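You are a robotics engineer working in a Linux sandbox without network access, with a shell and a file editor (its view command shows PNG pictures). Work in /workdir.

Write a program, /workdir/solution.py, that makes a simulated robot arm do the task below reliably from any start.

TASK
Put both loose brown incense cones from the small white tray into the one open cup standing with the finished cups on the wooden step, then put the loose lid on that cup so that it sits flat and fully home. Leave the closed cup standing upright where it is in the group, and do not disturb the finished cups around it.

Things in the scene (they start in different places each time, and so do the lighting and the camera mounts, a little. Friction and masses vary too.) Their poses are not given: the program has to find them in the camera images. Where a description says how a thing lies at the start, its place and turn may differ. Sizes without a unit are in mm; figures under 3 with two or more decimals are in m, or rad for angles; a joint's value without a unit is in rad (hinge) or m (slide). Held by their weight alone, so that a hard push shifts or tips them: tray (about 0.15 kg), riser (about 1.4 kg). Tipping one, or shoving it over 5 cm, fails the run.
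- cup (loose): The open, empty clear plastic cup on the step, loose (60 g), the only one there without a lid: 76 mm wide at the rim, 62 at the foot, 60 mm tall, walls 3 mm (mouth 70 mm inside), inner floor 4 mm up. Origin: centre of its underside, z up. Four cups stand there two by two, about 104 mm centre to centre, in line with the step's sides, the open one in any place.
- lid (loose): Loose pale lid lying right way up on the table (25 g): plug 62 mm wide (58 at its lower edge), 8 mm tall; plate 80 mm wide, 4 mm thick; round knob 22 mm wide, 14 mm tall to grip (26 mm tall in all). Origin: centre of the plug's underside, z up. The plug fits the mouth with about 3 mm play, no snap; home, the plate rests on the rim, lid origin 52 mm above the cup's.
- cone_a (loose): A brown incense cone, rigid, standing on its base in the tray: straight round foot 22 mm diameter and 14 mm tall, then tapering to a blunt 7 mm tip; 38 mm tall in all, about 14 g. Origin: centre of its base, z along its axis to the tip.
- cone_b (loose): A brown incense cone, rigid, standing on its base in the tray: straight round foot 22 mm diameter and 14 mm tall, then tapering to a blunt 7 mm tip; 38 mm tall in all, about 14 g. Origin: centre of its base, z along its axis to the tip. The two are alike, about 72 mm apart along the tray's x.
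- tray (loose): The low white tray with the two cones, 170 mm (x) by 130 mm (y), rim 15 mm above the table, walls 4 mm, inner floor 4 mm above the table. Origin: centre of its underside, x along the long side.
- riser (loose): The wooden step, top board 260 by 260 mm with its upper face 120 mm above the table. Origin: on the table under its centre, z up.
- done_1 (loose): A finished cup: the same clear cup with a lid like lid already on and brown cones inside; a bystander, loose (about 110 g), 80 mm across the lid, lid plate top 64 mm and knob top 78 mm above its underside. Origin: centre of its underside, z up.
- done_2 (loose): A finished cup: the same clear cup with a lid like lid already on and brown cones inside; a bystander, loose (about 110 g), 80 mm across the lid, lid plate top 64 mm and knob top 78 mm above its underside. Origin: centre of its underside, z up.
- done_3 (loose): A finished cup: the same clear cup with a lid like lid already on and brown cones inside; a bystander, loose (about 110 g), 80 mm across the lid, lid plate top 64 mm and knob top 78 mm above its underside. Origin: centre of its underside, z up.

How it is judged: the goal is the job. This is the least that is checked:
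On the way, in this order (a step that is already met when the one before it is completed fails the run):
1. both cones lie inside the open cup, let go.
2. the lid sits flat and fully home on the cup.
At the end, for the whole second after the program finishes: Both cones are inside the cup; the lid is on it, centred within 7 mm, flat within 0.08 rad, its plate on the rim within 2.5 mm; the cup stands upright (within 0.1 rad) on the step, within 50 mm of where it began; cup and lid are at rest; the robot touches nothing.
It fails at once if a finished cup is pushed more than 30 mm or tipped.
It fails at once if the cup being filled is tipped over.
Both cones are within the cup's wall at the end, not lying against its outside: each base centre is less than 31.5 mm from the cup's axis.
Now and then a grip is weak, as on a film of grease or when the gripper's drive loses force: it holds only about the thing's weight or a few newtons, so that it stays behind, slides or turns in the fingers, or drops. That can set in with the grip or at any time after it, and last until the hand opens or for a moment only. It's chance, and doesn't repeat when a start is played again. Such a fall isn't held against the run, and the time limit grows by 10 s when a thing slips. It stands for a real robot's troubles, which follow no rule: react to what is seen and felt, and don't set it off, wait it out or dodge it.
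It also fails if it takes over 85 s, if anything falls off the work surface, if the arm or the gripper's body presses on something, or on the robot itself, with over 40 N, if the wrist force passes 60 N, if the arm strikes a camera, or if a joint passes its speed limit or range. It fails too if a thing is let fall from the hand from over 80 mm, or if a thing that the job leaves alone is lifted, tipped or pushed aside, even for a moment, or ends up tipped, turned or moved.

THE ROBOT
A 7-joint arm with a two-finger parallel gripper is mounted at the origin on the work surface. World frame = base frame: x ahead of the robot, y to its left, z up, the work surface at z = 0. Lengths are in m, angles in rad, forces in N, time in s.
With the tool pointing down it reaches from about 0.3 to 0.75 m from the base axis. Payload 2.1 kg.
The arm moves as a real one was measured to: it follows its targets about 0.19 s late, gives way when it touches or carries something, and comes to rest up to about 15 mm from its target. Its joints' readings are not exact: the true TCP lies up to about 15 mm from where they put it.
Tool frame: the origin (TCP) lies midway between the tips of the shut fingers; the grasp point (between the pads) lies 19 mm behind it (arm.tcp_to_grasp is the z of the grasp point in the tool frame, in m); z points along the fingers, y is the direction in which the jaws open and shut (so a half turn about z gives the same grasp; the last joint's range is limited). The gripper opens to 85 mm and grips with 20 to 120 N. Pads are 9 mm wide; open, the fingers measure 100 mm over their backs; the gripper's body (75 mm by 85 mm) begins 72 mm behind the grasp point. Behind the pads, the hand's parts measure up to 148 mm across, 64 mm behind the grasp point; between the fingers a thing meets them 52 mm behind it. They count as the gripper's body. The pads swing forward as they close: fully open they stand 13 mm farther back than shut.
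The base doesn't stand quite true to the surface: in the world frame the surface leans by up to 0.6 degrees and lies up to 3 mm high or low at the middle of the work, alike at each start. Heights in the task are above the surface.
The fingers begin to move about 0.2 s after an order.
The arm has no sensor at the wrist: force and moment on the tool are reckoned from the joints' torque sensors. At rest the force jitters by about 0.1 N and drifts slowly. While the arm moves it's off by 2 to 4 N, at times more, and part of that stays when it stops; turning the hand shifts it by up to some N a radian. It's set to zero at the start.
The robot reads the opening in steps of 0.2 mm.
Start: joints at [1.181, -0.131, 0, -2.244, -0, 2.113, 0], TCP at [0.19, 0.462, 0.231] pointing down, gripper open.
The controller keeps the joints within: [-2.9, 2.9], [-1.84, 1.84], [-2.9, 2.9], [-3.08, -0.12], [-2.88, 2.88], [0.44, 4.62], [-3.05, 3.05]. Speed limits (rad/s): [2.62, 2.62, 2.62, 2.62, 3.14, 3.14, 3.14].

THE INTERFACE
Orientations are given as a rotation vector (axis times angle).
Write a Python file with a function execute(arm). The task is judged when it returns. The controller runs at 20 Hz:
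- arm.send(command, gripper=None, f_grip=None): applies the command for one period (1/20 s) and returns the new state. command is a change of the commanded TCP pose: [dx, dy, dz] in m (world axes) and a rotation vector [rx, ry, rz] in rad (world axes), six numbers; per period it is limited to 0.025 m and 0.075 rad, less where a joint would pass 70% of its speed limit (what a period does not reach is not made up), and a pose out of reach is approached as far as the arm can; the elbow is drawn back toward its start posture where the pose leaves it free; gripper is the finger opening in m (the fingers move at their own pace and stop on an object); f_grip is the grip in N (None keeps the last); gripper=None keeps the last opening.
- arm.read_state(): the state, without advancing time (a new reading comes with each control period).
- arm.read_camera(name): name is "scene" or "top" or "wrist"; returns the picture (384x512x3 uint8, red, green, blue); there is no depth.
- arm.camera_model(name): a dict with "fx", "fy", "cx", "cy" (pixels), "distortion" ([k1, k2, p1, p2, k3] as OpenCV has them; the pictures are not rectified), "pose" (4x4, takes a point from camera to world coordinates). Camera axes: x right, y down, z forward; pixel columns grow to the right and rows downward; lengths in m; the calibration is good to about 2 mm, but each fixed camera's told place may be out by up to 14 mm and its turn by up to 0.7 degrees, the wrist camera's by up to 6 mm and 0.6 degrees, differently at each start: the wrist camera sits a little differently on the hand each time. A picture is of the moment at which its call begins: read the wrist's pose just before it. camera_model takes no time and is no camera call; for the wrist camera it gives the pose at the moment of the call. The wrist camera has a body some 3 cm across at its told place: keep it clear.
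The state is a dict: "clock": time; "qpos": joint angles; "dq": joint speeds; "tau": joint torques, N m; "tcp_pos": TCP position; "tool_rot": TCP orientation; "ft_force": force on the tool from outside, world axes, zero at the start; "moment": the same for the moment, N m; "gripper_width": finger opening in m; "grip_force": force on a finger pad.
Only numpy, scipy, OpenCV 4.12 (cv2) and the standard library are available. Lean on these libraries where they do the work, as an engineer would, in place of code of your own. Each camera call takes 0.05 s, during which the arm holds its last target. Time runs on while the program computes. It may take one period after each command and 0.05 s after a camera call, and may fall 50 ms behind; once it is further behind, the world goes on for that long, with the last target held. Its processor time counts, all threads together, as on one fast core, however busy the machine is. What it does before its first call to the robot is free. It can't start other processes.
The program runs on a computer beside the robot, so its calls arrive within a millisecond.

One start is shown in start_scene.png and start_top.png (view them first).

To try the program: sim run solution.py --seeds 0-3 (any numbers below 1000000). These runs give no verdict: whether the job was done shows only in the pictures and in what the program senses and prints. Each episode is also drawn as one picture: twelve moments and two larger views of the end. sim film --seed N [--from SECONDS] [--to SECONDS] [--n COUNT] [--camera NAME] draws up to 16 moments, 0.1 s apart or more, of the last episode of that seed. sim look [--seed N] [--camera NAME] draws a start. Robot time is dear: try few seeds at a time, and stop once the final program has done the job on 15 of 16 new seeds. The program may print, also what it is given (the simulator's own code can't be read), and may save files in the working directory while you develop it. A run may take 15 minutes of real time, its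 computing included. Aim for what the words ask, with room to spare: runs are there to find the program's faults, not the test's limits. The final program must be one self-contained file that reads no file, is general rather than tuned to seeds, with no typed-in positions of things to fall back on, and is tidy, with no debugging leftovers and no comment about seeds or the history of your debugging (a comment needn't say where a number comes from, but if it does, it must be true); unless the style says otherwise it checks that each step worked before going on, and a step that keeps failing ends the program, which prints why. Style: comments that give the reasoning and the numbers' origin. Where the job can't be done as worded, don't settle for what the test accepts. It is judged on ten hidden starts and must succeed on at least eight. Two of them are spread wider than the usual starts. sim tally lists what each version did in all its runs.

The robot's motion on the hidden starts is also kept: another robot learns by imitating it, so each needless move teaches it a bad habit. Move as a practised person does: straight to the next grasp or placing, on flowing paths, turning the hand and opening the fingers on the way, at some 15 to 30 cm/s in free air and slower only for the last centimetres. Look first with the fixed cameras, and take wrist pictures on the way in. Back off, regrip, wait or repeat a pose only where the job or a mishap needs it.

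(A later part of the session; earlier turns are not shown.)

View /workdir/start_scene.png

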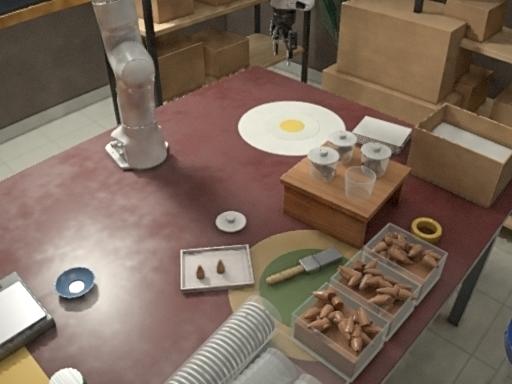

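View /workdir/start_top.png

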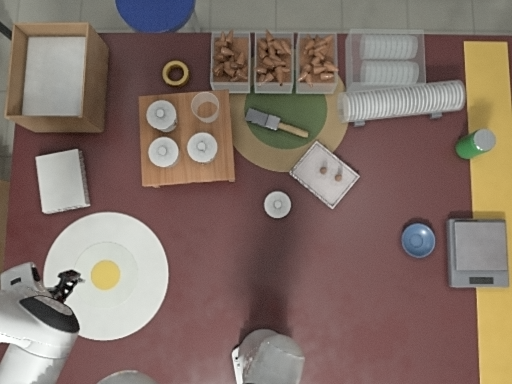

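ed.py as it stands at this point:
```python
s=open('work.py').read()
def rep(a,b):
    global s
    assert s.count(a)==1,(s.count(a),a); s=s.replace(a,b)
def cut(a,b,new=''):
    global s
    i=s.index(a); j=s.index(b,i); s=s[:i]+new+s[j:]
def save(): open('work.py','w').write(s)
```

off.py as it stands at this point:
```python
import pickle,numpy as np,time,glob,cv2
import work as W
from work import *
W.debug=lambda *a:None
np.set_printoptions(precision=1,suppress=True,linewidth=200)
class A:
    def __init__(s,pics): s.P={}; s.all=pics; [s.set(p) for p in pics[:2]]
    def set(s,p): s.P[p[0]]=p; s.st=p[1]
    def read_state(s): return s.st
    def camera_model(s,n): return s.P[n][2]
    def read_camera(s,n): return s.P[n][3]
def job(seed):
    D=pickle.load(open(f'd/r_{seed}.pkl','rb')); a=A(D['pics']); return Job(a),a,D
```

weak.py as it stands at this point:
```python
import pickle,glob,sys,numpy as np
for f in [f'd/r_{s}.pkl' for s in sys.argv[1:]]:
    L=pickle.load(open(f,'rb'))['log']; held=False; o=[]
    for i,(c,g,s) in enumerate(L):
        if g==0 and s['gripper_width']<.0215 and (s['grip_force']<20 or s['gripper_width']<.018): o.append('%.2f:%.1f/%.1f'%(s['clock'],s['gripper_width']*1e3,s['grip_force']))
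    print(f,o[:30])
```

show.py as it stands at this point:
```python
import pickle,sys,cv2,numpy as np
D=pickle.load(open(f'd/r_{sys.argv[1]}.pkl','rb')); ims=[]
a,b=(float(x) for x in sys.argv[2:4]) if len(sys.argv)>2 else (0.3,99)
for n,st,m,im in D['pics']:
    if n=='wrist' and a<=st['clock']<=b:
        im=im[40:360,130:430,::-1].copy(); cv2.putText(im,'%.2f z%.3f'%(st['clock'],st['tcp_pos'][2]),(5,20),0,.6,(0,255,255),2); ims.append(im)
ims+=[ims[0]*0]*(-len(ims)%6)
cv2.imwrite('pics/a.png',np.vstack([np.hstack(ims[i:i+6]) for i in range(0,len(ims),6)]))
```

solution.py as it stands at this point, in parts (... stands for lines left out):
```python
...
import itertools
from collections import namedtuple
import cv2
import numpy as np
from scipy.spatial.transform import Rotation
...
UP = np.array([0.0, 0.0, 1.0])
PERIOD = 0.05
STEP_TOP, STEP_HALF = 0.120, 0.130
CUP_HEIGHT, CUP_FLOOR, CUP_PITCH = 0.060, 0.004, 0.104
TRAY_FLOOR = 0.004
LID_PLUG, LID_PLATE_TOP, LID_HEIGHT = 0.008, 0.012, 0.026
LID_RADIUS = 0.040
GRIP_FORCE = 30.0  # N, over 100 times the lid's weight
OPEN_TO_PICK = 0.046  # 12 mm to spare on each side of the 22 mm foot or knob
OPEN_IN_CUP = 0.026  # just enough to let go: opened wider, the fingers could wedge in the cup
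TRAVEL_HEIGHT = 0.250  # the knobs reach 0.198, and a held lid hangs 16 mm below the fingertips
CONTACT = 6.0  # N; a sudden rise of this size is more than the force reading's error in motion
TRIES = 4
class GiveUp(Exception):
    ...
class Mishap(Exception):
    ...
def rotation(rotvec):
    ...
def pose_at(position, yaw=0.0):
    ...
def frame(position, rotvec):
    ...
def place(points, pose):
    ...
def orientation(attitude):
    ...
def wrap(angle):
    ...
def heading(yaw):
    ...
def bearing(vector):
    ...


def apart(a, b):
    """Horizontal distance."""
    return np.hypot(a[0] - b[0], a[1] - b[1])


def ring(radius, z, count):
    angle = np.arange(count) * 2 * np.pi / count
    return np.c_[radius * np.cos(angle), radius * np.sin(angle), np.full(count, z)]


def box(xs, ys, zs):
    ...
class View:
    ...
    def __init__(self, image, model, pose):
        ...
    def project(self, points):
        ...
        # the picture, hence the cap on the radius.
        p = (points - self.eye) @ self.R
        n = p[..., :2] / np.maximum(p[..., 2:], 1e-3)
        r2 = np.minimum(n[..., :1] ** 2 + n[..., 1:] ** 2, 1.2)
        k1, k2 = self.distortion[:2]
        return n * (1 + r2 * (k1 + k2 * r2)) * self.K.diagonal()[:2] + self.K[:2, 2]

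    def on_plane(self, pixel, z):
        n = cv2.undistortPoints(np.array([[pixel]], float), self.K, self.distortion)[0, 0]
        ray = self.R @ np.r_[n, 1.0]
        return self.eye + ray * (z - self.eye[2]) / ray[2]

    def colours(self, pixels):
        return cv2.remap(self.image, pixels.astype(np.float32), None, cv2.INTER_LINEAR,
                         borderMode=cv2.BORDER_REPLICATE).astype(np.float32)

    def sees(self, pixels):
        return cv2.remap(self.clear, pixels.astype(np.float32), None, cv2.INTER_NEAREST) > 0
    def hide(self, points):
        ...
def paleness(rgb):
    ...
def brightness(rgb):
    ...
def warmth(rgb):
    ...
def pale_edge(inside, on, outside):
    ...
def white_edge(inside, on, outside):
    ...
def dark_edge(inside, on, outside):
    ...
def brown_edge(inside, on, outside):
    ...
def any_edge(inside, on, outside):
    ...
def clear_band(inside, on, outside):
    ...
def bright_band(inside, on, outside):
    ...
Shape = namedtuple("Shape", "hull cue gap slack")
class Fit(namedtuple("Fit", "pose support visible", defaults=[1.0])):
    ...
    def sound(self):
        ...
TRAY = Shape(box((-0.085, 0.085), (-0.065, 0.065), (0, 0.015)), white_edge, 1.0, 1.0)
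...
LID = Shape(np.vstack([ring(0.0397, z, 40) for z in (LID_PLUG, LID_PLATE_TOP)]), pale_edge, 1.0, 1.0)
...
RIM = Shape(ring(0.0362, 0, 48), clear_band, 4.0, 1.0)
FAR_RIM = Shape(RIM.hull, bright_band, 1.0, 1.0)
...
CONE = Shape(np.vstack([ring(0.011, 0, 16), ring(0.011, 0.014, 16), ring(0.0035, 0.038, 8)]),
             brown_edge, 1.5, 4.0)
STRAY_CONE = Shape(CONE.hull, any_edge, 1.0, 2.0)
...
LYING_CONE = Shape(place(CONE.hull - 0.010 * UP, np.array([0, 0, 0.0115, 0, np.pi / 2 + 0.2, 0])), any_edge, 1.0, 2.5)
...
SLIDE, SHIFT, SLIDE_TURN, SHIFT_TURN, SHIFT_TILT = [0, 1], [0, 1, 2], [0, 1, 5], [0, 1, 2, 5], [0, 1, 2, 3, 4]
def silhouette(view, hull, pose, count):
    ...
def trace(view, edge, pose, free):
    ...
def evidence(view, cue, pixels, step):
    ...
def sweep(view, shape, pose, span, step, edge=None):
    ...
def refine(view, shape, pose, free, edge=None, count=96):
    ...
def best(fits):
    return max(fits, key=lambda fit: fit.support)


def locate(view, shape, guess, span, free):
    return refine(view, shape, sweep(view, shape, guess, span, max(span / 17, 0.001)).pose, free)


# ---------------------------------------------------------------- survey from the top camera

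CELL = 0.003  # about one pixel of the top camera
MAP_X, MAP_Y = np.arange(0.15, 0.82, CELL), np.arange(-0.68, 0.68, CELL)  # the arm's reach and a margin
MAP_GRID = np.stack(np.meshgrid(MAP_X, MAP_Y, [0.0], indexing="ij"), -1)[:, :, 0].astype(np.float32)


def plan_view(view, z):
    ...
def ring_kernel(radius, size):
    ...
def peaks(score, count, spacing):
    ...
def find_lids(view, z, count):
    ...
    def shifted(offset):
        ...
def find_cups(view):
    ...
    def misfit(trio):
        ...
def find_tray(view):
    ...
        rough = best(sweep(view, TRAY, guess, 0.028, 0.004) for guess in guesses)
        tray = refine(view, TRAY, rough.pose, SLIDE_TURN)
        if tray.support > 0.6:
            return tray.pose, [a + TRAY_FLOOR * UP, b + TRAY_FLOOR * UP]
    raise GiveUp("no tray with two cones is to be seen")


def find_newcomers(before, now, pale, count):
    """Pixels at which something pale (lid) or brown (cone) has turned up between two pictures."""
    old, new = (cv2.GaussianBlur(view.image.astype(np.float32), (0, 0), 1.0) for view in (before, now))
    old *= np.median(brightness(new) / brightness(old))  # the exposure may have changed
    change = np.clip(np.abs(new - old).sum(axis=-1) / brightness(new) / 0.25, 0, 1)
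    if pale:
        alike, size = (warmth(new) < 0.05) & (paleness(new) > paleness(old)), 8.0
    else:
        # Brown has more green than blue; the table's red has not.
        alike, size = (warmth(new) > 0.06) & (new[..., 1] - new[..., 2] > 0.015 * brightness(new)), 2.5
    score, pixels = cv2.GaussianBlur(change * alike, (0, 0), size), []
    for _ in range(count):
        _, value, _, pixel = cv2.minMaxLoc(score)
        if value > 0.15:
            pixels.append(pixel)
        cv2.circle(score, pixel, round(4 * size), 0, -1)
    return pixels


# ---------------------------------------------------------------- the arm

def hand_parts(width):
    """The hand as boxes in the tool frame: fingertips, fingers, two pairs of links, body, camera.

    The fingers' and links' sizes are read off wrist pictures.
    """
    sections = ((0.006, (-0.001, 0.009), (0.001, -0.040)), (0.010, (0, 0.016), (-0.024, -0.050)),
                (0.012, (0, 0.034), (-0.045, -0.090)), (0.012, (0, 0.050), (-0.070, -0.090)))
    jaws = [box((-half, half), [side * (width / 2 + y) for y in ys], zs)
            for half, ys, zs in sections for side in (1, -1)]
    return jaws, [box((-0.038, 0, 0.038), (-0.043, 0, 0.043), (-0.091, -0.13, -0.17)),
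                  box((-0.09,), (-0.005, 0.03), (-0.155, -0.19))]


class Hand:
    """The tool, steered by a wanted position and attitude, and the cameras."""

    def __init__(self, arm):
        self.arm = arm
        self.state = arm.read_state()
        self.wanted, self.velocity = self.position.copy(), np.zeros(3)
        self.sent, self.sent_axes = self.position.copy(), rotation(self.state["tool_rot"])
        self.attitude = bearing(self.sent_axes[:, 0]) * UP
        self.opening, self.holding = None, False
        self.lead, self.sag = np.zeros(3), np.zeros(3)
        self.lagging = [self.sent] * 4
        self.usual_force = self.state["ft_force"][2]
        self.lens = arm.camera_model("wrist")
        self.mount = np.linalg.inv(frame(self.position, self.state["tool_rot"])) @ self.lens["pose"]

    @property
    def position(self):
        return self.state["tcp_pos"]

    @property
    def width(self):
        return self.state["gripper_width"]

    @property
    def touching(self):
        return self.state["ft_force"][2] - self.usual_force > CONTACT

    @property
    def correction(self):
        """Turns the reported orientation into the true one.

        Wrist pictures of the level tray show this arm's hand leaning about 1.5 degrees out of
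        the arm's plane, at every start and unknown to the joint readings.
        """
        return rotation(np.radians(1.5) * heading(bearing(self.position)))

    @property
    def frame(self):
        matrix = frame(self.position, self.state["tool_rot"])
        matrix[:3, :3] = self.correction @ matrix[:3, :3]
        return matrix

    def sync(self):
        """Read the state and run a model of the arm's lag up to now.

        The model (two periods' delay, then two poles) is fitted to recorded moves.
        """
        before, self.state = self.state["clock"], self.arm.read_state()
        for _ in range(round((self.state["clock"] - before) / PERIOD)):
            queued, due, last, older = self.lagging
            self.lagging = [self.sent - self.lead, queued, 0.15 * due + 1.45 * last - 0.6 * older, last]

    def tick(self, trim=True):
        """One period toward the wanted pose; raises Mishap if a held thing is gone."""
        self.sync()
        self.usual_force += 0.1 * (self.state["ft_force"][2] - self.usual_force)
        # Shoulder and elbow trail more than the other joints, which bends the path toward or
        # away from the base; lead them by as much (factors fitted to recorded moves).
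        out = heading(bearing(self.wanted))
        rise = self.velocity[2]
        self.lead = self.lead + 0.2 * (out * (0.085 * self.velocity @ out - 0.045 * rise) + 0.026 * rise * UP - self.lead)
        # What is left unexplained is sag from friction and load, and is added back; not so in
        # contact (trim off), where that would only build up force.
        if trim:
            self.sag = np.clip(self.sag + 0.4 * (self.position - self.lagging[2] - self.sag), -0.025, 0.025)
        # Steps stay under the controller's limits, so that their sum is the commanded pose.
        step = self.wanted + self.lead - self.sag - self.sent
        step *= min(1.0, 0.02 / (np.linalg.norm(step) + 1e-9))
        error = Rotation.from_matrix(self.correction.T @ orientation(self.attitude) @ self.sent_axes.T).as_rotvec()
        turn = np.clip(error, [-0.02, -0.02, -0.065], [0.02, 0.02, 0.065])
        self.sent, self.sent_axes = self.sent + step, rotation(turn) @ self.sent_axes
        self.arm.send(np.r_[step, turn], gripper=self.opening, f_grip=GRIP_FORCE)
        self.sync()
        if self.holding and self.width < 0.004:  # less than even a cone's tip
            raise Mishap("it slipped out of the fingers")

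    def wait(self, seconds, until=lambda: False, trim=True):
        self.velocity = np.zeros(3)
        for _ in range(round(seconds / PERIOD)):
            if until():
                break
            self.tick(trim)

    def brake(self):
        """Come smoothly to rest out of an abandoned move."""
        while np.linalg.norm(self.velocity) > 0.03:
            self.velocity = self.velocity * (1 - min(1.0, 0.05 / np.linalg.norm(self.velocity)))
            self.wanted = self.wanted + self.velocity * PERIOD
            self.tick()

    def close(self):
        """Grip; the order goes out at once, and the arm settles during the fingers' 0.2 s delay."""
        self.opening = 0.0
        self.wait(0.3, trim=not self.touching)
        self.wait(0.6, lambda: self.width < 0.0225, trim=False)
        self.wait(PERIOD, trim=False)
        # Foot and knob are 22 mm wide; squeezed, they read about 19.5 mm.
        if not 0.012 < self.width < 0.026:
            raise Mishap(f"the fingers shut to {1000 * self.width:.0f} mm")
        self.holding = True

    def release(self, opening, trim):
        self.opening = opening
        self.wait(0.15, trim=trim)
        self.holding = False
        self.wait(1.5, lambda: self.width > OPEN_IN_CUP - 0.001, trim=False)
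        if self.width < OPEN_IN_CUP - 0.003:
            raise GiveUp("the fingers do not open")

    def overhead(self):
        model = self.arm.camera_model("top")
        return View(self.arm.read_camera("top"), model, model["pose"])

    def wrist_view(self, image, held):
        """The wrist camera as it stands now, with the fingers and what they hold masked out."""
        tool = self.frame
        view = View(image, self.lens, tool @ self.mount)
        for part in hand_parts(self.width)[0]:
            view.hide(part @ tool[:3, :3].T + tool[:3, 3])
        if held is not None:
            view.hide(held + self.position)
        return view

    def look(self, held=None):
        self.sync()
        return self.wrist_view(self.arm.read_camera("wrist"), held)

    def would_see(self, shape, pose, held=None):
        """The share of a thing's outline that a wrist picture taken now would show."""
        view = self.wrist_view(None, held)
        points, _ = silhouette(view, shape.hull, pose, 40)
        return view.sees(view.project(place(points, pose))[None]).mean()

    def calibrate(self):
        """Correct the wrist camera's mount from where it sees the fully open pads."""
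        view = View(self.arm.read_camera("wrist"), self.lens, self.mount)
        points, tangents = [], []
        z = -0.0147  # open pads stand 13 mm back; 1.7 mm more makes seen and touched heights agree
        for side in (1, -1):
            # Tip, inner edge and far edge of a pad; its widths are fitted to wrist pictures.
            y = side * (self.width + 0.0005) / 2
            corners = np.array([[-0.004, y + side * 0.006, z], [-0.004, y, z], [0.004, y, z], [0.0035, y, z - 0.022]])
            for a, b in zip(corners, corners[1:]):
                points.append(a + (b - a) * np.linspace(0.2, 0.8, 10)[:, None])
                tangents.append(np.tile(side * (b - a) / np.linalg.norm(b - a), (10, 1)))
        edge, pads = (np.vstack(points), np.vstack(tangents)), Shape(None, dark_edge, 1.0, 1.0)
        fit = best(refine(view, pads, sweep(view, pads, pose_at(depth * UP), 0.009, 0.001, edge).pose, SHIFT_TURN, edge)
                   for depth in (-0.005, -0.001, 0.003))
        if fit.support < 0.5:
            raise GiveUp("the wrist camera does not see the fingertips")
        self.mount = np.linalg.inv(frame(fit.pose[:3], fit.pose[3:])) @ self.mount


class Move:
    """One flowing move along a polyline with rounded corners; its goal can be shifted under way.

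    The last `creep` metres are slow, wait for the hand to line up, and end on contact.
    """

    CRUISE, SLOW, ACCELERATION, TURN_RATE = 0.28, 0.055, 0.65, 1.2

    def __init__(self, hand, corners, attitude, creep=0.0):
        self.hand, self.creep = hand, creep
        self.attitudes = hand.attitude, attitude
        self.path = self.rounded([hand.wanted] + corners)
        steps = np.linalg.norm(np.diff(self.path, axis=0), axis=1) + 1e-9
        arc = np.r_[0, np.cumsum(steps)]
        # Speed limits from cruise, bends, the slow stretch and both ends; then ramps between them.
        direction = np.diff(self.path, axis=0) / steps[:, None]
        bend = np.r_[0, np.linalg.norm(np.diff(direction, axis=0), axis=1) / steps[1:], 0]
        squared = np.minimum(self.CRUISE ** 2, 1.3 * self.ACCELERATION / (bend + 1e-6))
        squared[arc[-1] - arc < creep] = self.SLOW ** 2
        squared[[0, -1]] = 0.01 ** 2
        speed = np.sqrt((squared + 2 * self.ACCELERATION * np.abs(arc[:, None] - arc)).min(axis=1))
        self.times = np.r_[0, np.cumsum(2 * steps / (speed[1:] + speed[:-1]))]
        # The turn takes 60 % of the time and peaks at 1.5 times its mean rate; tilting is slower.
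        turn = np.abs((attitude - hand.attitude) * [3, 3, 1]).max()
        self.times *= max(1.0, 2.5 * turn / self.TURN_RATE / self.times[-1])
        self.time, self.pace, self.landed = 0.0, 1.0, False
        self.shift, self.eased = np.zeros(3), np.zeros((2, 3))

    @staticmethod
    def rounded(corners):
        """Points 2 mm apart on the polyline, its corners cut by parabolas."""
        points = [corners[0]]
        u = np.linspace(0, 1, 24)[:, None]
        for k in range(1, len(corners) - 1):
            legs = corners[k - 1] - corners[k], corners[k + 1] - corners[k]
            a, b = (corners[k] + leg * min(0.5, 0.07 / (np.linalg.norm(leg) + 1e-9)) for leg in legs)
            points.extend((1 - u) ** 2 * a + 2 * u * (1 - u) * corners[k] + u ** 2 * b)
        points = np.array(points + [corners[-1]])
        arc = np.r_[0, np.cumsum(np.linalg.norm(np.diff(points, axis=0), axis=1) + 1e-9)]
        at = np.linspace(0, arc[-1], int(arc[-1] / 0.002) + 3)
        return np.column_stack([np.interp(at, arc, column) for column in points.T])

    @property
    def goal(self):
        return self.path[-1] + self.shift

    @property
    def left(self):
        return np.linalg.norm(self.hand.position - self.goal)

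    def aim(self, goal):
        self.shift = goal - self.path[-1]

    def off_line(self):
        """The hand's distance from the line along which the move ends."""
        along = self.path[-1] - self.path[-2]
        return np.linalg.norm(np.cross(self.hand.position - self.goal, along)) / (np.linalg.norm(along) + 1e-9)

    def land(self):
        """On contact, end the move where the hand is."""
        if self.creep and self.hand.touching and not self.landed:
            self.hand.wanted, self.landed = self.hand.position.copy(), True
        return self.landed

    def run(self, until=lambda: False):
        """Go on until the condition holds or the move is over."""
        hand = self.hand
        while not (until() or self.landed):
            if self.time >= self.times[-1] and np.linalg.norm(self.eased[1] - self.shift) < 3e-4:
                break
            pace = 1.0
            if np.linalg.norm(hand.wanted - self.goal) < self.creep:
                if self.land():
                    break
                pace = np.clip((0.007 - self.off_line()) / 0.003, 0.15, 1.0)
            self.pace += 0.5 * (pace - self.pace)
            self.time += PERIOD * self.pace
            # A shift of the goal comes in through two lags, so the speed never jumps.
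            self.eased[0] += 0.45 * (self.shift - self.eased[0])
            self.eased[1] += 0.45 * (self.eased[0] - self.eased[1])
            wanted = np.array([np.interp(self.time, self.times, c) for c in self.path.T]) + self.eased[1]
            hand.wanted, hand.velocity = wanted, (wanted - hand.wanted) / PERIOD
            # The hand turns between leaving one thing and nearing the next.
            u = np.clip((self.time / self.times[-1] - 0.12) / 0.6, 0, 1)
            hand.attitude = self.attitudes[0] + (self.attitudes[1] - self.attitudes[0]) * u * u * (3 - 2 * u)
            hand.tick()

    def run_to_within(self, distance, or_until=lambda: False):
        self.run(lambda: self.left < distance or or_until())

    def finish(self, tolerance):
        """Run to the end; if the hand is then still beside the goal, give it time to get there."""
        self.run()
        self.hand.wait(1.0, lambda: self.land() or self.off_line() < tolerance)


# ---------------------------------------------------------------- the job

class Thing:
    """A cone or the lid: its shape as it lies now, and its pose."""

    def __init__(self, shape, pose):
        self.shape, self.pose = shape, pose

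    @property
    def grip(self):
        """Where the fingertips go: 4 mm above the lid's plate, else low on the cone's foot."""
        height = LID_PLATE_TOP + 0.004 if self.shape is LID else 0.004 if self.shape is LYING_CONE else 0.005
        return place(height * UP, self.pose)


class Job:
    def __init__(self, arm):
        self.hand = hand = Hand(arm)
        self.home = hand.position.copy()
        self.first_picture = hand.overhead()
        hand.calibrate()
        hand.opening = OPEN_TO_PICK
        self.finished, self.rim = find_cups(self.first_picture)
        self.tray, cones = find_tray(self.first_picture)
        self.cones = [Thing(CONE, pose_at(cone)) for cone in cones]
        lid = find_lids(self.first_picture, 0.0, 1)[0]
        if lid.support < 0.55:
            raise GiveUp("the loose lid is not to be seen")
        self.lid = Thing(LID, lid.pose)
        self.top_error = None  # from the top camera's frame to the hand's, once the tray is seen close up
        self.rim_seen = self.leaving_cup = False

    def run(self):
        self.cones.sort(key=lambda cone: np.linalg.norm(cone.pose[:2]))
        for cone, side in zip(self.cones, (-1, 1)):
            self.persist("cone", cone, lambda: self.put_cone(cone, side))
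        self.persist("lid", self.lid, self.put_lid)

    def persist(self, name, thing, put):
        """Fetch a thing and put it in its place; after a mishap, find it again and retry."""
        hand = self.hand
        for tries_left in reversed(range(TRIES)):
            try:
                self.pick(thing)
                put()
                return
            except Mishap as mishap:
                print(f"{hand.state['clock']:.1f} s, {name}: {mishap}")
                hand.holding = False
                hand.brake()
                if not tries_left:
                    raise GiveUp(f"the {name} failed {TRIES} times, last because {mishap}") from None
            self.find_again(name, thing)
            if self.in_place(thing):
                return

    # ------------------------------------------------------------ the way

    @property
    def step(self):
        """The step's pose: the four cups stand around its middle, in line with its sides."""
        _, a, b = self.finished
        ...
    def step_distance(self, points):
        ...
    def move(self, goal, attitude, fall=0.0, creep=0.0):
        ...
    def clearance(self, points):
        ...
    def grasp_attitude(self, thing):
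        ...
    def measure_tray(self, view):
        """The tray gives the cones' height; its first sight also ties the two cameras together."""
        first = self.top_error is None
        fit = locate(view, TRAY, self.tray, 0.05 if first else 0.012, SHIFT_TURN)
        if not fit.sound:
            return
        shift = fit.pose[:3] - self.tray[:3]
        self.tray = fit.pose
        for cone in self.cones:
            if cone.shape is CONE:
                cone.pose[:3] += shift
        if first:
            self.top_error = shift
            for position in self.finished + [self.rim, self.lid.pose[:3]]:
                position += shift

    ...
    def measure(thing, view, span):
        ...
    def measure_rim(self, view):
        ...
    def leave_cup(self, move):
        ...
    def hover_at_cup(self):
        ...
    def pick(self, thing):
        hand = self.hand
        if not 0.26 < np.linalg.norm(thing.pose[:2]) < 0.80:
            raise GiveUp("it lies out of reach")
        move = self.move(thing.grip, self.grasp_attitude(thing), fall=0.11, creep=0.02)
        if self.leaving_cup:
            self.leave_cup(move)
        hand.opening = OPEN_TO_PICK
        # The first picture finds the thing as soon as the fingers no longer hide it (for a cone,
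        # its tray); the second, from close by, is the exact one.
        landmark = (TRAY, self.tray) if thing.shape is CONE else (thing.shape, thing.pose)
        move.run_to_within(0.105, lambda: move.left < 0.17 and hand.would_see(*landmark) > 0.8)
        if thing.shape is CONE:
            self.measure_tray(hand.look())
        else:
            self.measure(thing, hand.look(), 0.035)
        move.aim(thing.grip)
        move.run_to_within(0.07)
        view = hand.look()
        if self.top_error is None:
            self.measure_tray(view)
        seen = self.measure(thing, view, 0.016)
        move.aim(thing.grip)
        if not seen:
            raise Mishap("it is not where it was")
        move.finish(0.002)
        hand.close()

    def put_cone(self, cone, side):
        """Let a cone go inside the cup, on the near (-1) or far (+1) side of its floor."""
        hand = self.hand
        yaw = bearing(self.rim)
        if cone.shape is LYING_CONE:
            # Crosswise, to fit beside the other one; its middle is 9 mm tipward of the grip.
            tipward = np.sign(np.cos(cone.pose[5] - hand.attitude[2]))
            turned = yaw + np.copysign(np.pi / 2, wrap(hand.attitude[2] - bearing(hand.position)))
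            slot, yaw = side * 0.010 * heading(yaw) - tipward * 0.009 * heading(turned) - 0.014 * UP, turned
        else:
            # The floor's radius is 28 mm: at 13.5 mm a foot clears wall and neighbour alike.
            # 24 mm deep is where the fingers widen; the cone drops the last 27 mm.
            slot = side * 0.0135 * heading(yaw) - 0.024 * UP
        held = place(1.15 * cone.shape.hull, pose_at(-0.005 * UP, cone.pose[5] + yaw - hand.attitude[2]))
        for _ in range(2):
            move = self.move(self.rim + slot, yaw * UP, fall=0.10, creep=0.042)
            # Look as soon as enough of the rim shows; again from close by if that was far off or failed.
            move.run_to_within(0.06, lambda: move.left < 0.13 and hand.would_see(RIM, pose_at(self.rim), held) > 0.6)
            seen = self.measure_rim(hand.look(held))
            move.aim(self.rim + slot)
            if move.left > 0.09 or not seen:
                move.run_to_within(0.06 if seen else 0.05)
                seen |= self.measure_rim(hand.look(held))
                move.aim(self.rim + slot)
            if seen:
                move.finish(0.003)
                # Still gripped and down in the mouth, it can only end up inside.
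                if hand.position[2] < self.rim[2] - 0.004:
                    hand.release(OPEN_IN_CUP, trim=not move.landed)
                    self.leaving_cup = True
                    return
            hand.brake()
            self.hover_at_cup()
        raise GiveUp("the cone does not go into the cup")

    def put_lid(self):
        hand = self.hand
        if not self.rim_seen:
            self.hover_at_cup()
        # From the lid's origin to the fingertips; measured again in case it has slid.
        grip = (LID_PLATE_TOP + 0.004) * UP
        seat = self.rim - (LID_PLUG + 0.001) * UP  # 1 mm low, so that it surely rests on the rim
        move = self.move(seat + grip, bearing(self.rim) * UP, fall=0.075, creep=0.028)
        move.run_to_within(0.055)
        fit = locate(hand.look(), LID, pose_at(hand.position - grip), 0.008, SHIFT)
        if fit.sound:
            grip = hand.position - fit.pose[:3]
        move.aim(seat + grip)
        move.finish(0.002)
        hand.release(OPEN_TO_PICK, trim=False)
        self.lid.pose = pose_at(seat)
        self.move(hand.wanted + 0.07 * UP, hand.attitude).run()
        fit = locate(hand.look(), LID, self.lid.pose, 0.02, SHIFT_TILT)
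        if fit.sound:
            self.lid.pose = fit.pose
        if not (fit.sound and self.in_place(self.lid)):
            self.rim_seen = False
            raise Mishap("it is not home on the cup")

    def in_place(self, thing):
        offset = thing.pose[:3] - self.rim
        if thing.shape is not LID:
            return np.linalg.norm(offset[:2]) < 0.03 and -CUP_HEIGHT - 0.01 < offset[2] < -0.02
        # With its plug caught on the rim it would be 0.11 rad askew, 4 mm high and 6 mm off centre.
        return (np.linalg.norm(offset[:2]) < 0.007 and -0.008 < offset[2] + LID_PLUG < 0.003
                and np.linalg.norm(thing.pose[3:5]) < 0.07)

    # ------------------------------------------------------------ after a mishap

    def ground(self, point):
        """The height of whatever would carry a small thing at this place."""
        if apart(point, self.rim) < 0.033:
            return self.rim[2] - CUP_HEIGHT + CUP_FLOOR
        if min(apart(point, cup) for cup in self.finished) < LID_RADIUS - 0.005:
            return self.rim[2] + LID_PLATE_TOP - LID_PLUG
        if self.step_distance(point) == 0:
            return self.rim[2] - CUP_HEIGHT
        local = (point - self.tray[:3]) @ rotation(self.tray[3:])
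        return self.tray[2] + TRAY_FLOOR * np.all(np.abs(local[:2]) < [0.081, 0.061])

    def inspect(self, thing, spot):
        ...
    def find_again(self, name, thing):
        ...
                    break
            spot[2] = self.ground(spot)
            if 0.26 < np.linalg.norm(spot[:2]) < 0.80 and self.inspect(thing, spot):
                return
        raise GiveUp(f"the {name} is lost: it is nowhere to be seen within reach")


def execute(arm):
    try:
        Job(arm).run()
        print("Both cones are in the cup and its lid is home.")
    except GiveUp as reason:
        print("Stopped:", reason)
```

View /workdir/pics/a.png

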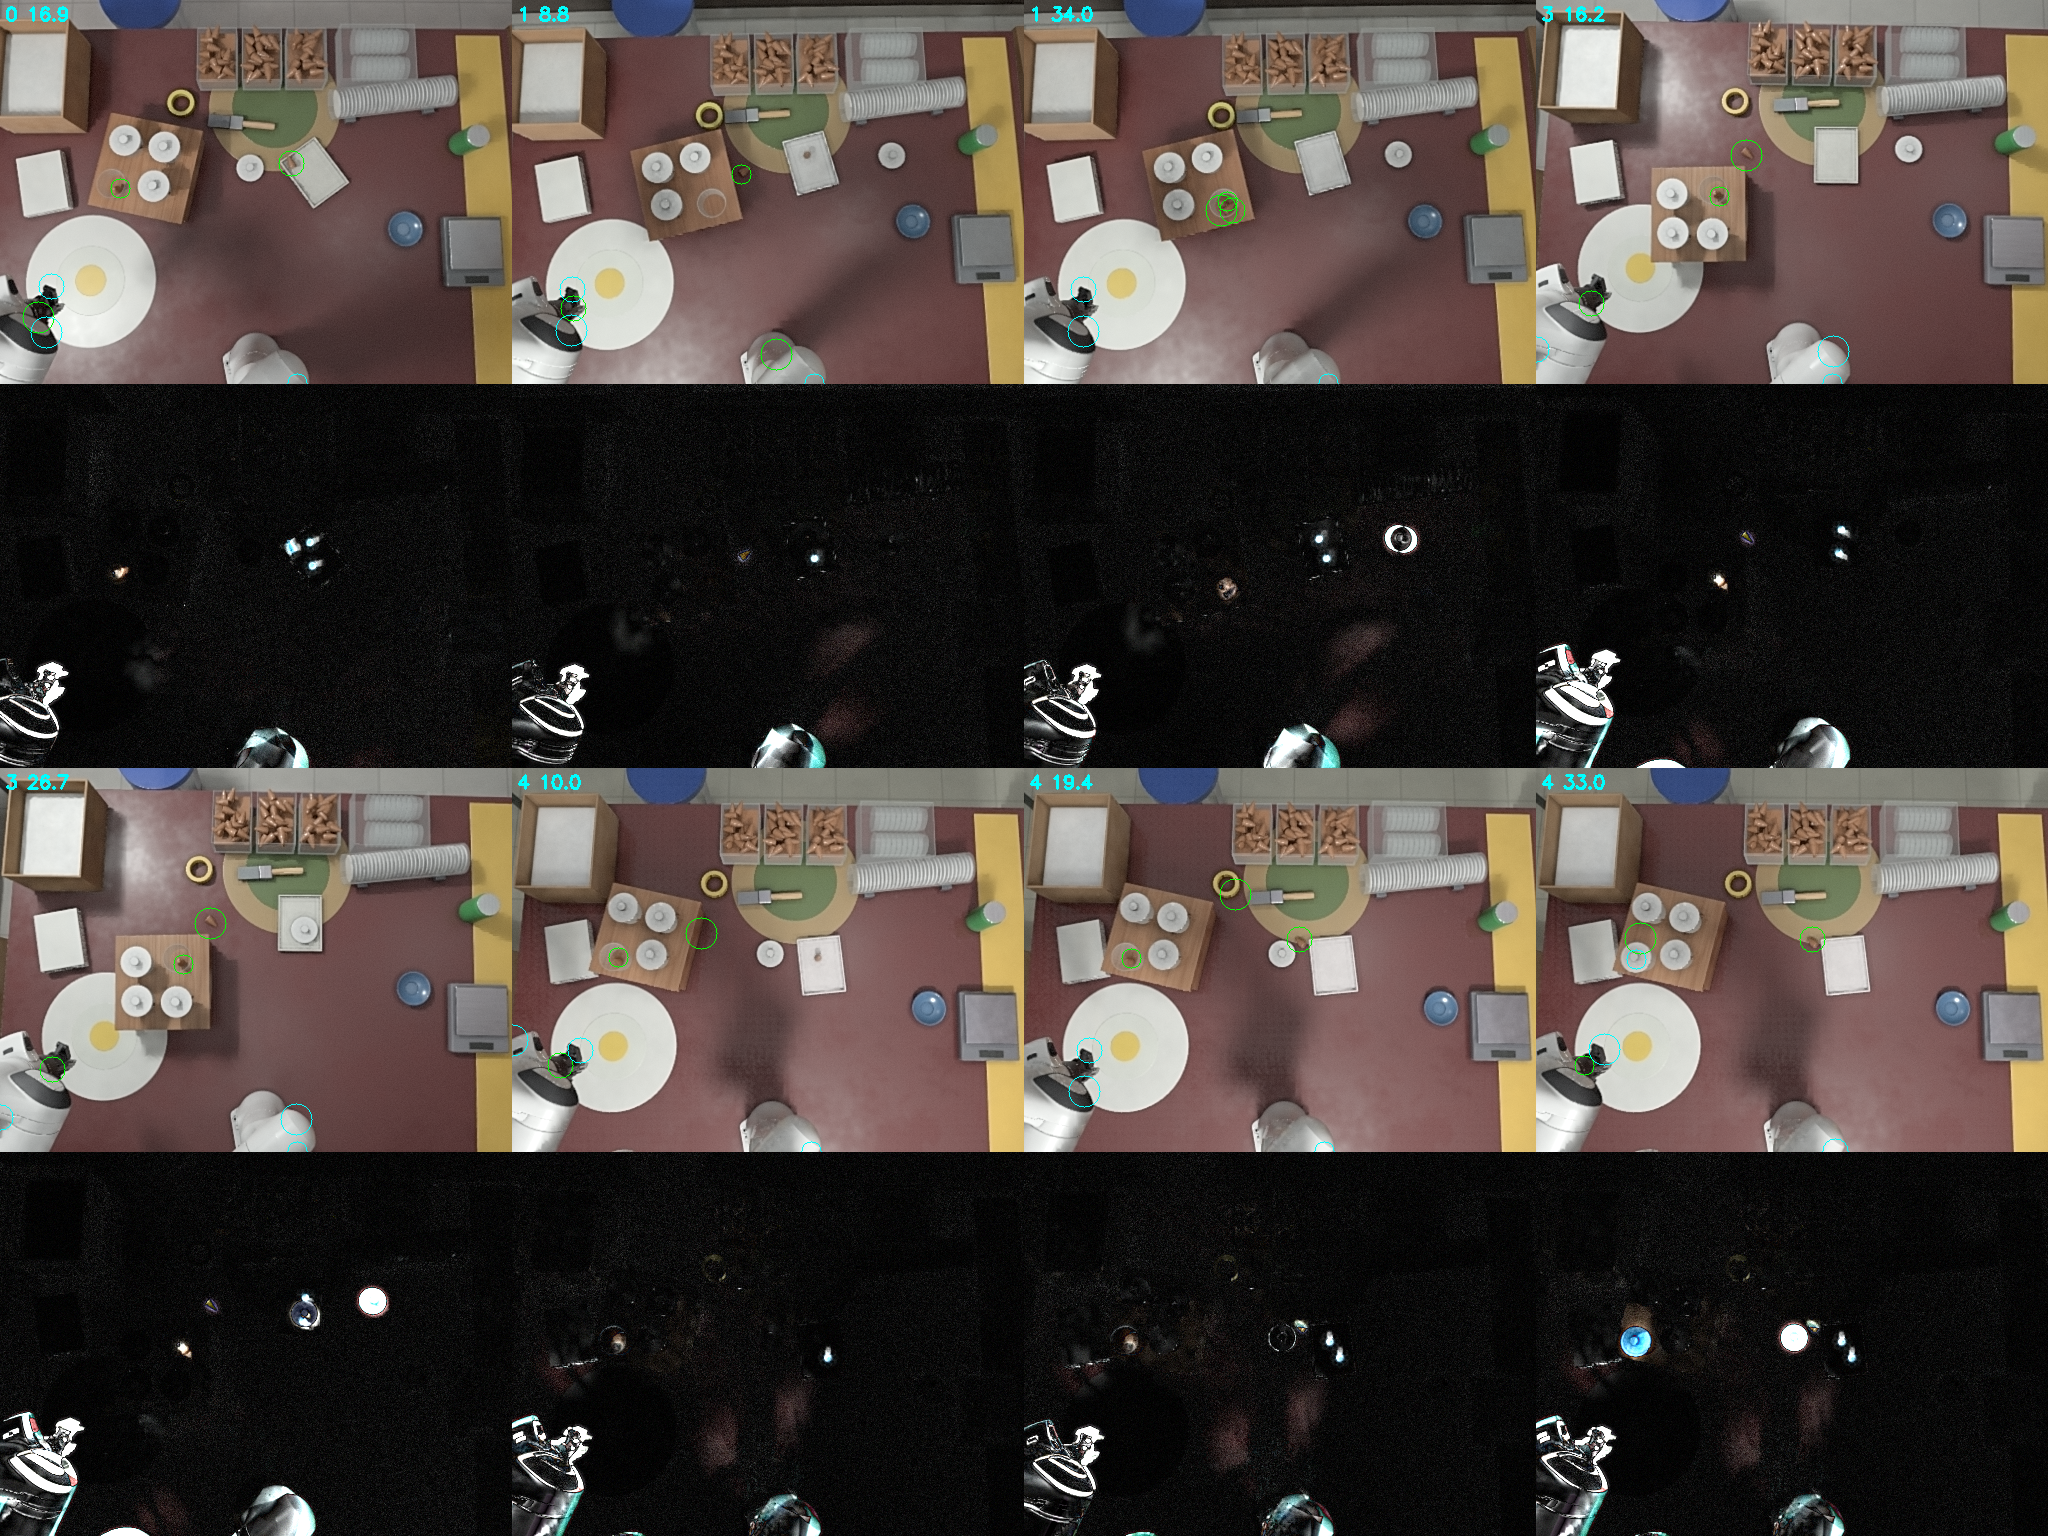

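```bash
cd /workdir; python3 - <<'E'
from ed import *
cut("def find_newcomers(","\n\n# ---------------------------------------------------------------- the arm",'''def find_newcomers(before, now, pale):
    """Places on the table's plane where something pale (lid) or brown (cone) has turned up."""
    old, new = (cv2.GaussianBlur(plan_view(view, 0.012), (0, 0), 1.0) for view in (before, now))
    old *= np.median(brightness(new) / brightness(old))  # the exposure may have changed
    change = np.abs(new - old).sum(axis=-1) / brightness(new)
    if pale:
        # Even on the white tray it changes the picture by a tenth.
        score, size = np.minimum(change / 0.1, 1) * (warmth(new) < 0.04), 0.020
    else:
        # Brown has more green than blue; the table's red has not.
        brown = (warmth(new) > 0.06) & (new[..., 1] - new[..., 2] > 0.015 * brightness(new))
        score, size = np.minimum(change / 0.2, 1) * brown, 0.007
    score[MAP_X < 0.25] = 0  # the arm itself
    found = peaks(cv2.GaussianBlur(score, (0, 0), size / CELL), 4, 5 * size)
    debug('newcomers', *found)
    return [fit.pose[:3] + 0.012 * UP for fit in found if fit.support > 0.25]
''')
cut("    def on_plane(","    def colours(")
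cut("    def ground(","\n\ndef execute",'''    def ground(self, point, thing):
        """The height at which a thing would come to lie at this place."""
        if thing is self.lid and apart(point, self.rim) < 0.045:
            return self.rim[2] - LID_PLUG
        if min(apart(point, cup) for cup in self.finished) < LID_RADIUS - 0.005:
            return self.rim[2] + LID_PLATE_TOP - LID_PLUG
        if self.step_distance(point) == 0:
            return self.rim[2] - CUP_HEIGHT
        local = (point - self.tray[:3]) @ rotation(self.tray[3:])
        return self.tray[2] + TRAY_FLOOR * np.all(np.abs(local[:2]) < [0.081, 0.061])

    def look_down(self, spot):
        hand = self.hand
        # The camera sees best a little on the base's side of the fingers.
        above = spot + 0.02 * heading(bearing(spot)) + 0.11 * UP
        if self.step_distance(above) < 0.07:
            above[2] = TRAVEL_HEIGHT
        hand.opening = OPEN_TO_PICK
        self.move(above, bearing(spot) * UP).finish(0.01)
        hand.wait(0.4, lambda: hand.width > OPEN_TO_PICK - 0.002)
        return hand.look()

    def spot_at(self, thing, spot):
        """Look down at a spot, and take the thing's new pose if it is there."""
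        view = self.look_down(spot)
        if thing is self.lid:
            for lid in self.finished:
                if lid[2] + 0.01 > spot[2]:
                    view.hide(place(1.1 * LID.hull, pose_at(lid)))
            # It may lie propped up on something.
            shape, fit = LID, best(locate(view, LID, pose_at(spot + z * UP), 0.04, SHIFT_TILT) for z in (0, 0.02, 0.04))
        else:
            shape, fit = find_cone(view, spot, 0.028)
        debug('spot', spot, fit, shape is LYING_CONE)
        if fit.sound:
            thing.shape, thing.pose = shape, fit.pose
        return fit.sound

    def spot_in_cup(self, cone):
        """Whether the cup shows one more cone than has been put in."""
        view = self.look_down(self.rim)
        self.measure_rim(view)
        for _ in range(self.cones.index(cone) + 1):
            shape, fit = find_cone(view, self.rim - (CUP_HEIGHT - CUP_FLOOR) * UP, 0.02)
            debug('in cup', fit, shape is LYING_CONE)
            if not fit.sound or apart(fit.pose, self.rim) > 0.026:
                return False
            view.hide(place(1.15 * shape.hull, fit.pose))
        cone.shape, cone.pose = shape, fit.pose
        return True

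    def find_again(self, thing, lost_at):
        """Look first where the thing most likely is, then over the whole table."""
        hand, is_lid = self.hand, thing is self.lid
        if apart(lost_at, self.rim) < 0.05:
            if self.spot_at(thing, self.rim - LID_PLUG * UP) if is_lid else self.spot_in_cup(thing):
                return
        elif np.linalg.norm(lost_at - thing.grip) < 0.13 and self.spot_at(thing, thing.pose[:3]):
            return
        # With the arm back at its start, the top picture differs from the first only by what moved.
        self.move(self.home, bearing(self.home) * UP).finish(0.01)
        view = hand.overhead()
        places = find_newcomers(self.first_picture, view, is_lid)
        if is_lid:  # one that has hardly moved makes no change, but shows as at the start
            places = [fit.pose[:3] + LID_PLATE_TOP * UP for fit in find_lids(view, 0.0, 1) if fit.support > 0.7] + places
        for seen in places:
            # Down the camera's ray to the first thing that carries; what lies there is seen 12 mm higher.
            for spot in np.linspace(seen + (view.eye - seen) * 0.2 / (view.eye - seen)[2], seen - 0.01 * UP, 60):
                spot += (0 if self.top_error is None else self.top_error) - 0.012 * UP
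                if spot[2] <= self.ground(spot, thing):
                    break
            spot[2] = self.ground(spot, thing)
            if in_reach(spot) and (is_lid or apart(spot, self.rim) > 0.036) and self.spot_at(thing, spot):
                return
        if is_lid or not self.spot_in_cup(thing):
            raise GiveUp(f"the {thing.name} is lost: it is nowhere to be seen within reach")
''')
rep('''# ---------------------------------------------------------------- survey''','''def find_cone(view, spot, span):
    """The shape and fit of a cone near a spot, whether it stands or lies."""
    guesses = [(STRAY_CONE, 0.0, SLIDE)] + [(LYING_CONE, yaw, SLIDE_TURN) for yaw in np.arange(12) * np.pi / 6]
    found = []
    for shape, yaw, free in guesses:
        fit = refine(view, shape, sweep(view, shape, pose_at(spot, yaw), span, 0.002).pose, free, count=48)
        colour = view.colours(view.project(place(ring(0.004, 0.012, 8), fit.pose))[None]).mean(axis=(0, 1))
        brown = warmth(colour) > 0.08 and colour[1] > colour[2]
        found.append((shape, fit._replace(support=fit.support * brown)))
    return max(found, key=lambda pair: pair[1].support)


# ---------------------------------------------------------------- survey''')
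rep('''def ring(radius''','''def in_reach(point):
    return 0.27 < np.hypot(point[0], point[1]) < 0.79


def ring(radius''')
rep('''if not 0.26 < np.linalg.norm(thing.pose[:2]) < 0.80:
            raise GiveUp("it lies out of reach")''','''if not in_reach(thing.pose):
            raise GiveUp(f"the {thing.name} lies out of reach")''')
rep('''    def __init__(self, shape, pose):
        self.shape, self.pose = shape, pose''','''    def __init__(self, name, shape, pose):
        self.name, self.shape, self.pose = name, shape, pose''')
rep("Thing(CONE,",'Thing("cone", CONE,'); rep("Thing(LID,",'Thing("lid", LID,')
cut("        for cone, side in zip(","    # ------------------------------------------------------------ the way",'''        for cone in self.cones:
            self.persist(cone, self.put_cone)
        self.persist(self.lid, self.put_lid)

    def persist(self, thing, put):
        """Fetch a thing and put it in its place; after a mishap, find it again and retry."""
        hand = self.hand
        for tries_left in reversed(range(TRIES)):
            try:
                self.pick(thing)
                put(thing)
                return
            except Mishap as mishap:
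                print(f"{hand.state['clock']:.1f} s, {thing.name}: {mishap}")
                if not tries_left:
                    raise GiveUp(f"the {thing.name} failed {TRIES} times, last because {mishap}") from None
            lost_at = hand.position.copy()
            hand.holding = False
            hand.brake()
            self.find_again(thing, lost_at)
            if self.in_place(thing):
                return

''')
cut("    def put_cone(","        held = place(",'''    def free_side(self, cone):
        """The direction, from the cup's axis, of the half of its floor that a cone is to take."""
        first = self.cones[0]
        if cone is first:
            return -heading(bearing(self.rim))  # the near half, which the camera sees later on
        away = (self.rim - first.pose[:3]) * [1, 1, 0]
        if first.shape is LYING_CONE:
            across = heading(first.pose[5] + np.pi / 2)
            away = across * (away @ across)
        return heading(bearing(away))

    def put_cone(self, cone):
        """Let a cone go inside the cup, to one side so that both rest on the floor, under the plug."""
        hand = self.hand
        side = self.free_side(cone)

        def nearest(yaw):  # of this yaw and its opposite, the one with less twist of the wrist
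            return bearing(self.rim) + wrap(2 * (yaw - bearing(self.rim))) / 2

        if cone.shape is LYING_CONE:
            # Crosswise; its middle is 9 mm tipward of the grip.  Off centre along the jaws,
            # the fingers have room for only 14 mm of depth.
            yaw = nearest(bearing(side) + np.pi / 2)
            tipward = heading(yaw) * np.sign(np.cos(cone.pose[5] - hand.attitude[2]))
            slot, lie = 0.010 * side - 0.009 * tipward - 0.014 * UP, bearing(tipward)
        else:
            # The floor's radius is 28 mm: at 13.5 mm a foot clears wall and neighbour alike.
            # The fingers widen 24 mm behind their tips, so the cone drops the last 27 mm.
            yaw = nearest(bearing(side))
            slot, lie = 0.0135 * side - 0.024 * UP, 0.0
''')
rep("pose_at(-0.005 * UP, cone.pose[5] + yaw - hand.attitude[2]))","pose_at(-0.005 * UP, lie))")
rep("                    self.leaving_cup = True\n","""                    cone.pose = pose_at(np.r_[(self.rim + slot)[:2], self.rim[2] - CUP_HEIGHT + CUP_FLOOR], lie)
                    self.leaving_cup = True
""")
rep("""        for cone in self.cones:
            if cone.shape is CONE:
""","""        for cone in self.cones:
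            if cone.shape is CONE and not self.in_place(cone):
""")
i=s.index("    def put_lid"); j=s.index("    def in_place")
import ed
t=ed.s; i=t.index("    def put_lid"); j=t.index("    def in_place")
ed.s=t[:i]+t[i:j].replace("def put_lid(self)","def put_lid(self, lid)").replace("self.lid","lid")+t[j:]
save()
E
cat > t15.py <<'E'
from off import *
import sys
exec(open('harness.txt').read().split('def debug')[1].join(['def debug','']));W.debug=debug
for s in (0,1,3,4):
    P=pickle.load(open(f'd/r_{s}.pkl','rb'))['pics']; T=[p for p in P if p[0]=='top']; V=[View(p[3],p[2],p[2]['pose']) for p in T]
    for p,v in list(zip(T,V))[1:-1]:
        print(s,p[1]['clock']); find_newcomers(V[0],v,0); find_newcomers(V[0],v,1); debug('lid',*find_lids(v,0,2))
j,a,D=job(4); ims=[]
for p in D['pics'][2:]:
    if p[0]=='wrist' and apart(p[1]['tcp_pos'],j.tray)<.15 and p[1]['tcp_pos'][2]>.1:
        a.set(p); v=j.hand.look(); f=locate(v,TRAY,np.array([.4803,-.1441,.0028,0,0,-3.0154]),.012,SHIFT_TURN); debug('t',f)
        im=p[3].copy()
        for q in v.project(place(silhouette(v,TRAY.hull,f.pose,60)[0],f.pose)): cv2.circle(im,tuple(int(round(x)) for x in q),0,(0,255,0),-1)
        ims.append(cv2.resize(im,None,fx=2,fy=2))
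cv2.imwrite('pics/a.png',np.hstack(ims[:2])[:,:,::-1])
E
python3 t15.py
```

View /workdir/pics/a.png

```text
0 16.9
newcomers [501. 400.   0.   0.   0.   0.] s0.93/1.00 [ 570. -104.    0.    0.    0.    0.] s0.85/1.00 [795. 499.   0.   0.   0.   0.] s0.17/1.00 [399. 211.   0.   0.   0.   0.] s0.16/1.00
newcomers [ 582. -164.    0.    0.    0.    0.] s0.51/1.00 [ 483. -170.    0.    0.    0.    0.] s0.26/1.00 [ 300. -569.    0.    0.    0.    0.] s0.23/1.00 [ 339. -680.    0.    0.    0.    0.] s0.20/1.00
lid [555.  16.   0.   0.   0.   0.] s0.94/1.00 [507. 301.   0.   0.   0.   0.] s0.54/1.00
1 8.85
newcomers [528. 103.   0.   0.   0.   0.] s0.77/1.00 [351. 325.   0.   0.   0.   0.] s0.40/1.00 [552.  76.   0.   0.   0.   0.] s0.29/1.00 [540. 289.   0.   0.   0.   0.] s0.19/1.00
newcomers [ 522. -122.    0.    0.    0.    0.] s0.47/1.00 [306. 457.   0.   0.   0.   0.] s0.24/1.00 [ 753. -452.    0.    0.    0.    0.] s0.19/1.00 [ 582. -353.    0.    0.    0.    0.] s0.17/1.00
lid [ 573. -350.    0.    0.    0.    0.] s0.94/1.00 [555. 358.   0.   0.   0.   0.] s0.54/1.00
1 33.95
newcomers [447. 181.   0.   0.   0.   0.] s0.97/1.00 [414. 166.   0.   0.   0.   0.] s0.63/1.00 [417. 202.   0.   0.   0.   0.] s0.56/1.00 [351. 325.   0.   0.   0.   0.] s0.39/1.00
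newcomers [ 579. -326.    0.    0.    0.    0.] s0.62/1.00 [ 585. -104.    0.    0.    0.    0.] s0.60/1.00 [309. 457.   0.   0.   0.   0.] s0.25/1.00 [ 750. -461.    0.    0.    0.    0.] s0.23/1.00
lid [ 579. -335.    0.    0.    0.    0.] s0.95/1.00 [555. 358.   0.   0.   0.   0.] s0.54/1.00
3 16.25
newcomers [441. 238.   0.   0.   0.   0.] s0.95/1.00 [567. 160.   0.   0.   0.   0.] s0.57/1.00 [414. 214.   0.   0.   0.   0.] s0.37/1.00 [465. 265.   0.   0.   0.   0.] s0.14/1.00
newcomers [ 597. -131.    0.    0.    0.    0.] s0.47/1.00 [ 498. -128.    0.    0.    0.    0.] s0.22/1.00 [ 747. -578.    0.    0.    0.    0.] s0.07/1.00 [423. 595.   0.   0.   0.   0.] s0.05/1.00
lid [ 597. -329.    0.    0.    0.    0.] s0.95/1.00 [444. 382.   0.   0.   0.   0.] s0.55/1.00
3 26.7
newcomers [441. 238.   0.   0.   0.   0.] s0.95/1.00 [567. 160.   0.   0.   0.   0.] s0.58/1.00 [414. 214.   0.   0.   0.   0.] s0.37/1.00 [456. 271.   0.   0.   0.   0.] s0.14/1.00
newcomers [ 537. -131.    0.    0.    0.    0.] s0.70/1.00 [ 636. -128.    0.    0.    0.    0.] s0.16/1.00 [ 732. -416.    0.    0.    0.    0.] s0.12/1.00 [ 747. -578.    0.    0.    0.    0.] s0.07/1.00
lid [ 555. -122.    0.    0.    0.    0.] s0.61/1.00 [444. 382.   0.   0.   0.   0.] s0.55/1.00
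4 10.0
newcomers [480. 472.   0.   0.   0.   0.] s0.94/1.00 [555. 226.   0.   0.   0.   0.] s0.48/1.00 [678. 160.   0.   0.   0.   0.] s0.45/1.00 [519. 235.   0.   0.   0.   0.] s0.43/1.00
newcomers [ 441. -155.    0.    0.    0.    0.] s0.43/1.00 [426. 679.   0.   0.   0.   0.] s0.41/1.00 [423. 580.   0.   0.   0.   0.] s0.20/1.00 [522. 589.   0.   0.   0.   0.] s0.18/1.00
lid [495.  16.   0.   0.   0.   0.] s0.94/1.00 [606. 349.   0.   0.   0.   0.] s0.57/1.00
4 19.45
newcomers [480. 472.   0.   0.   0.   0.] s0.95/1.00 [537. -38.   0.   0.   0.   0.] s0.87/1.00 [678. 160.   0.   0.   0.   0.] s0.50/1.00 [483. 259.   0.   0.   0.   0.] s0.45/1.00
newcomers [ 450. -152.    0.    0.    0.    0.] s0.48/1.00 [435. 622.   0.   0.   0.   0.] s0.42/1.00 [480. 367.   0.   0.   0.   0.] s0.24/1.00 [636. 466.   0.   0.   0.   0.] s0.18/1.00
lid [495.  16.   0.   0.   0.   0.] s0.93/1.00 [609. 352.   0.   0.   0.   0.] s0.57/1.00
4 33.05
newcomers [537. -38.   0.   0.   0.   0.] s0.85/1.00 [540. 481.   0.   0.   0.   0.] s0.83/1.00 [543. 517.   0.   0.   0.   0.] s0.68/1.00 [660. 550.   0.   0.   0.   0.] s0.59/1.00
newcomers [483. 493.   0.   0.   0.   0.] s0.92/1.00 [ 483. -128.    0.    0.    0.    0.] s0.48/1.00 [426. 679.   0.   0.   0.   0.] s0.40/1.00 [423. 580.   0.   0.   0.   0.] s0.20/1.00
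lid [606. 349.   0.   0.   0.   0.] s0.57/1.00 [492. 376.   0.   0.   0.   0.] s0.57/1.00
pads [-0.1  0.4  4.7  0.   0.  -7.9] s0.98/1.00
t [  480.3  -144.1     2.8     0.      0.  -3015.4] s0.50/0.70
t [  481.6  -147.2    -0.7     0.      0.  -3020.4] s0.77/0.82
```

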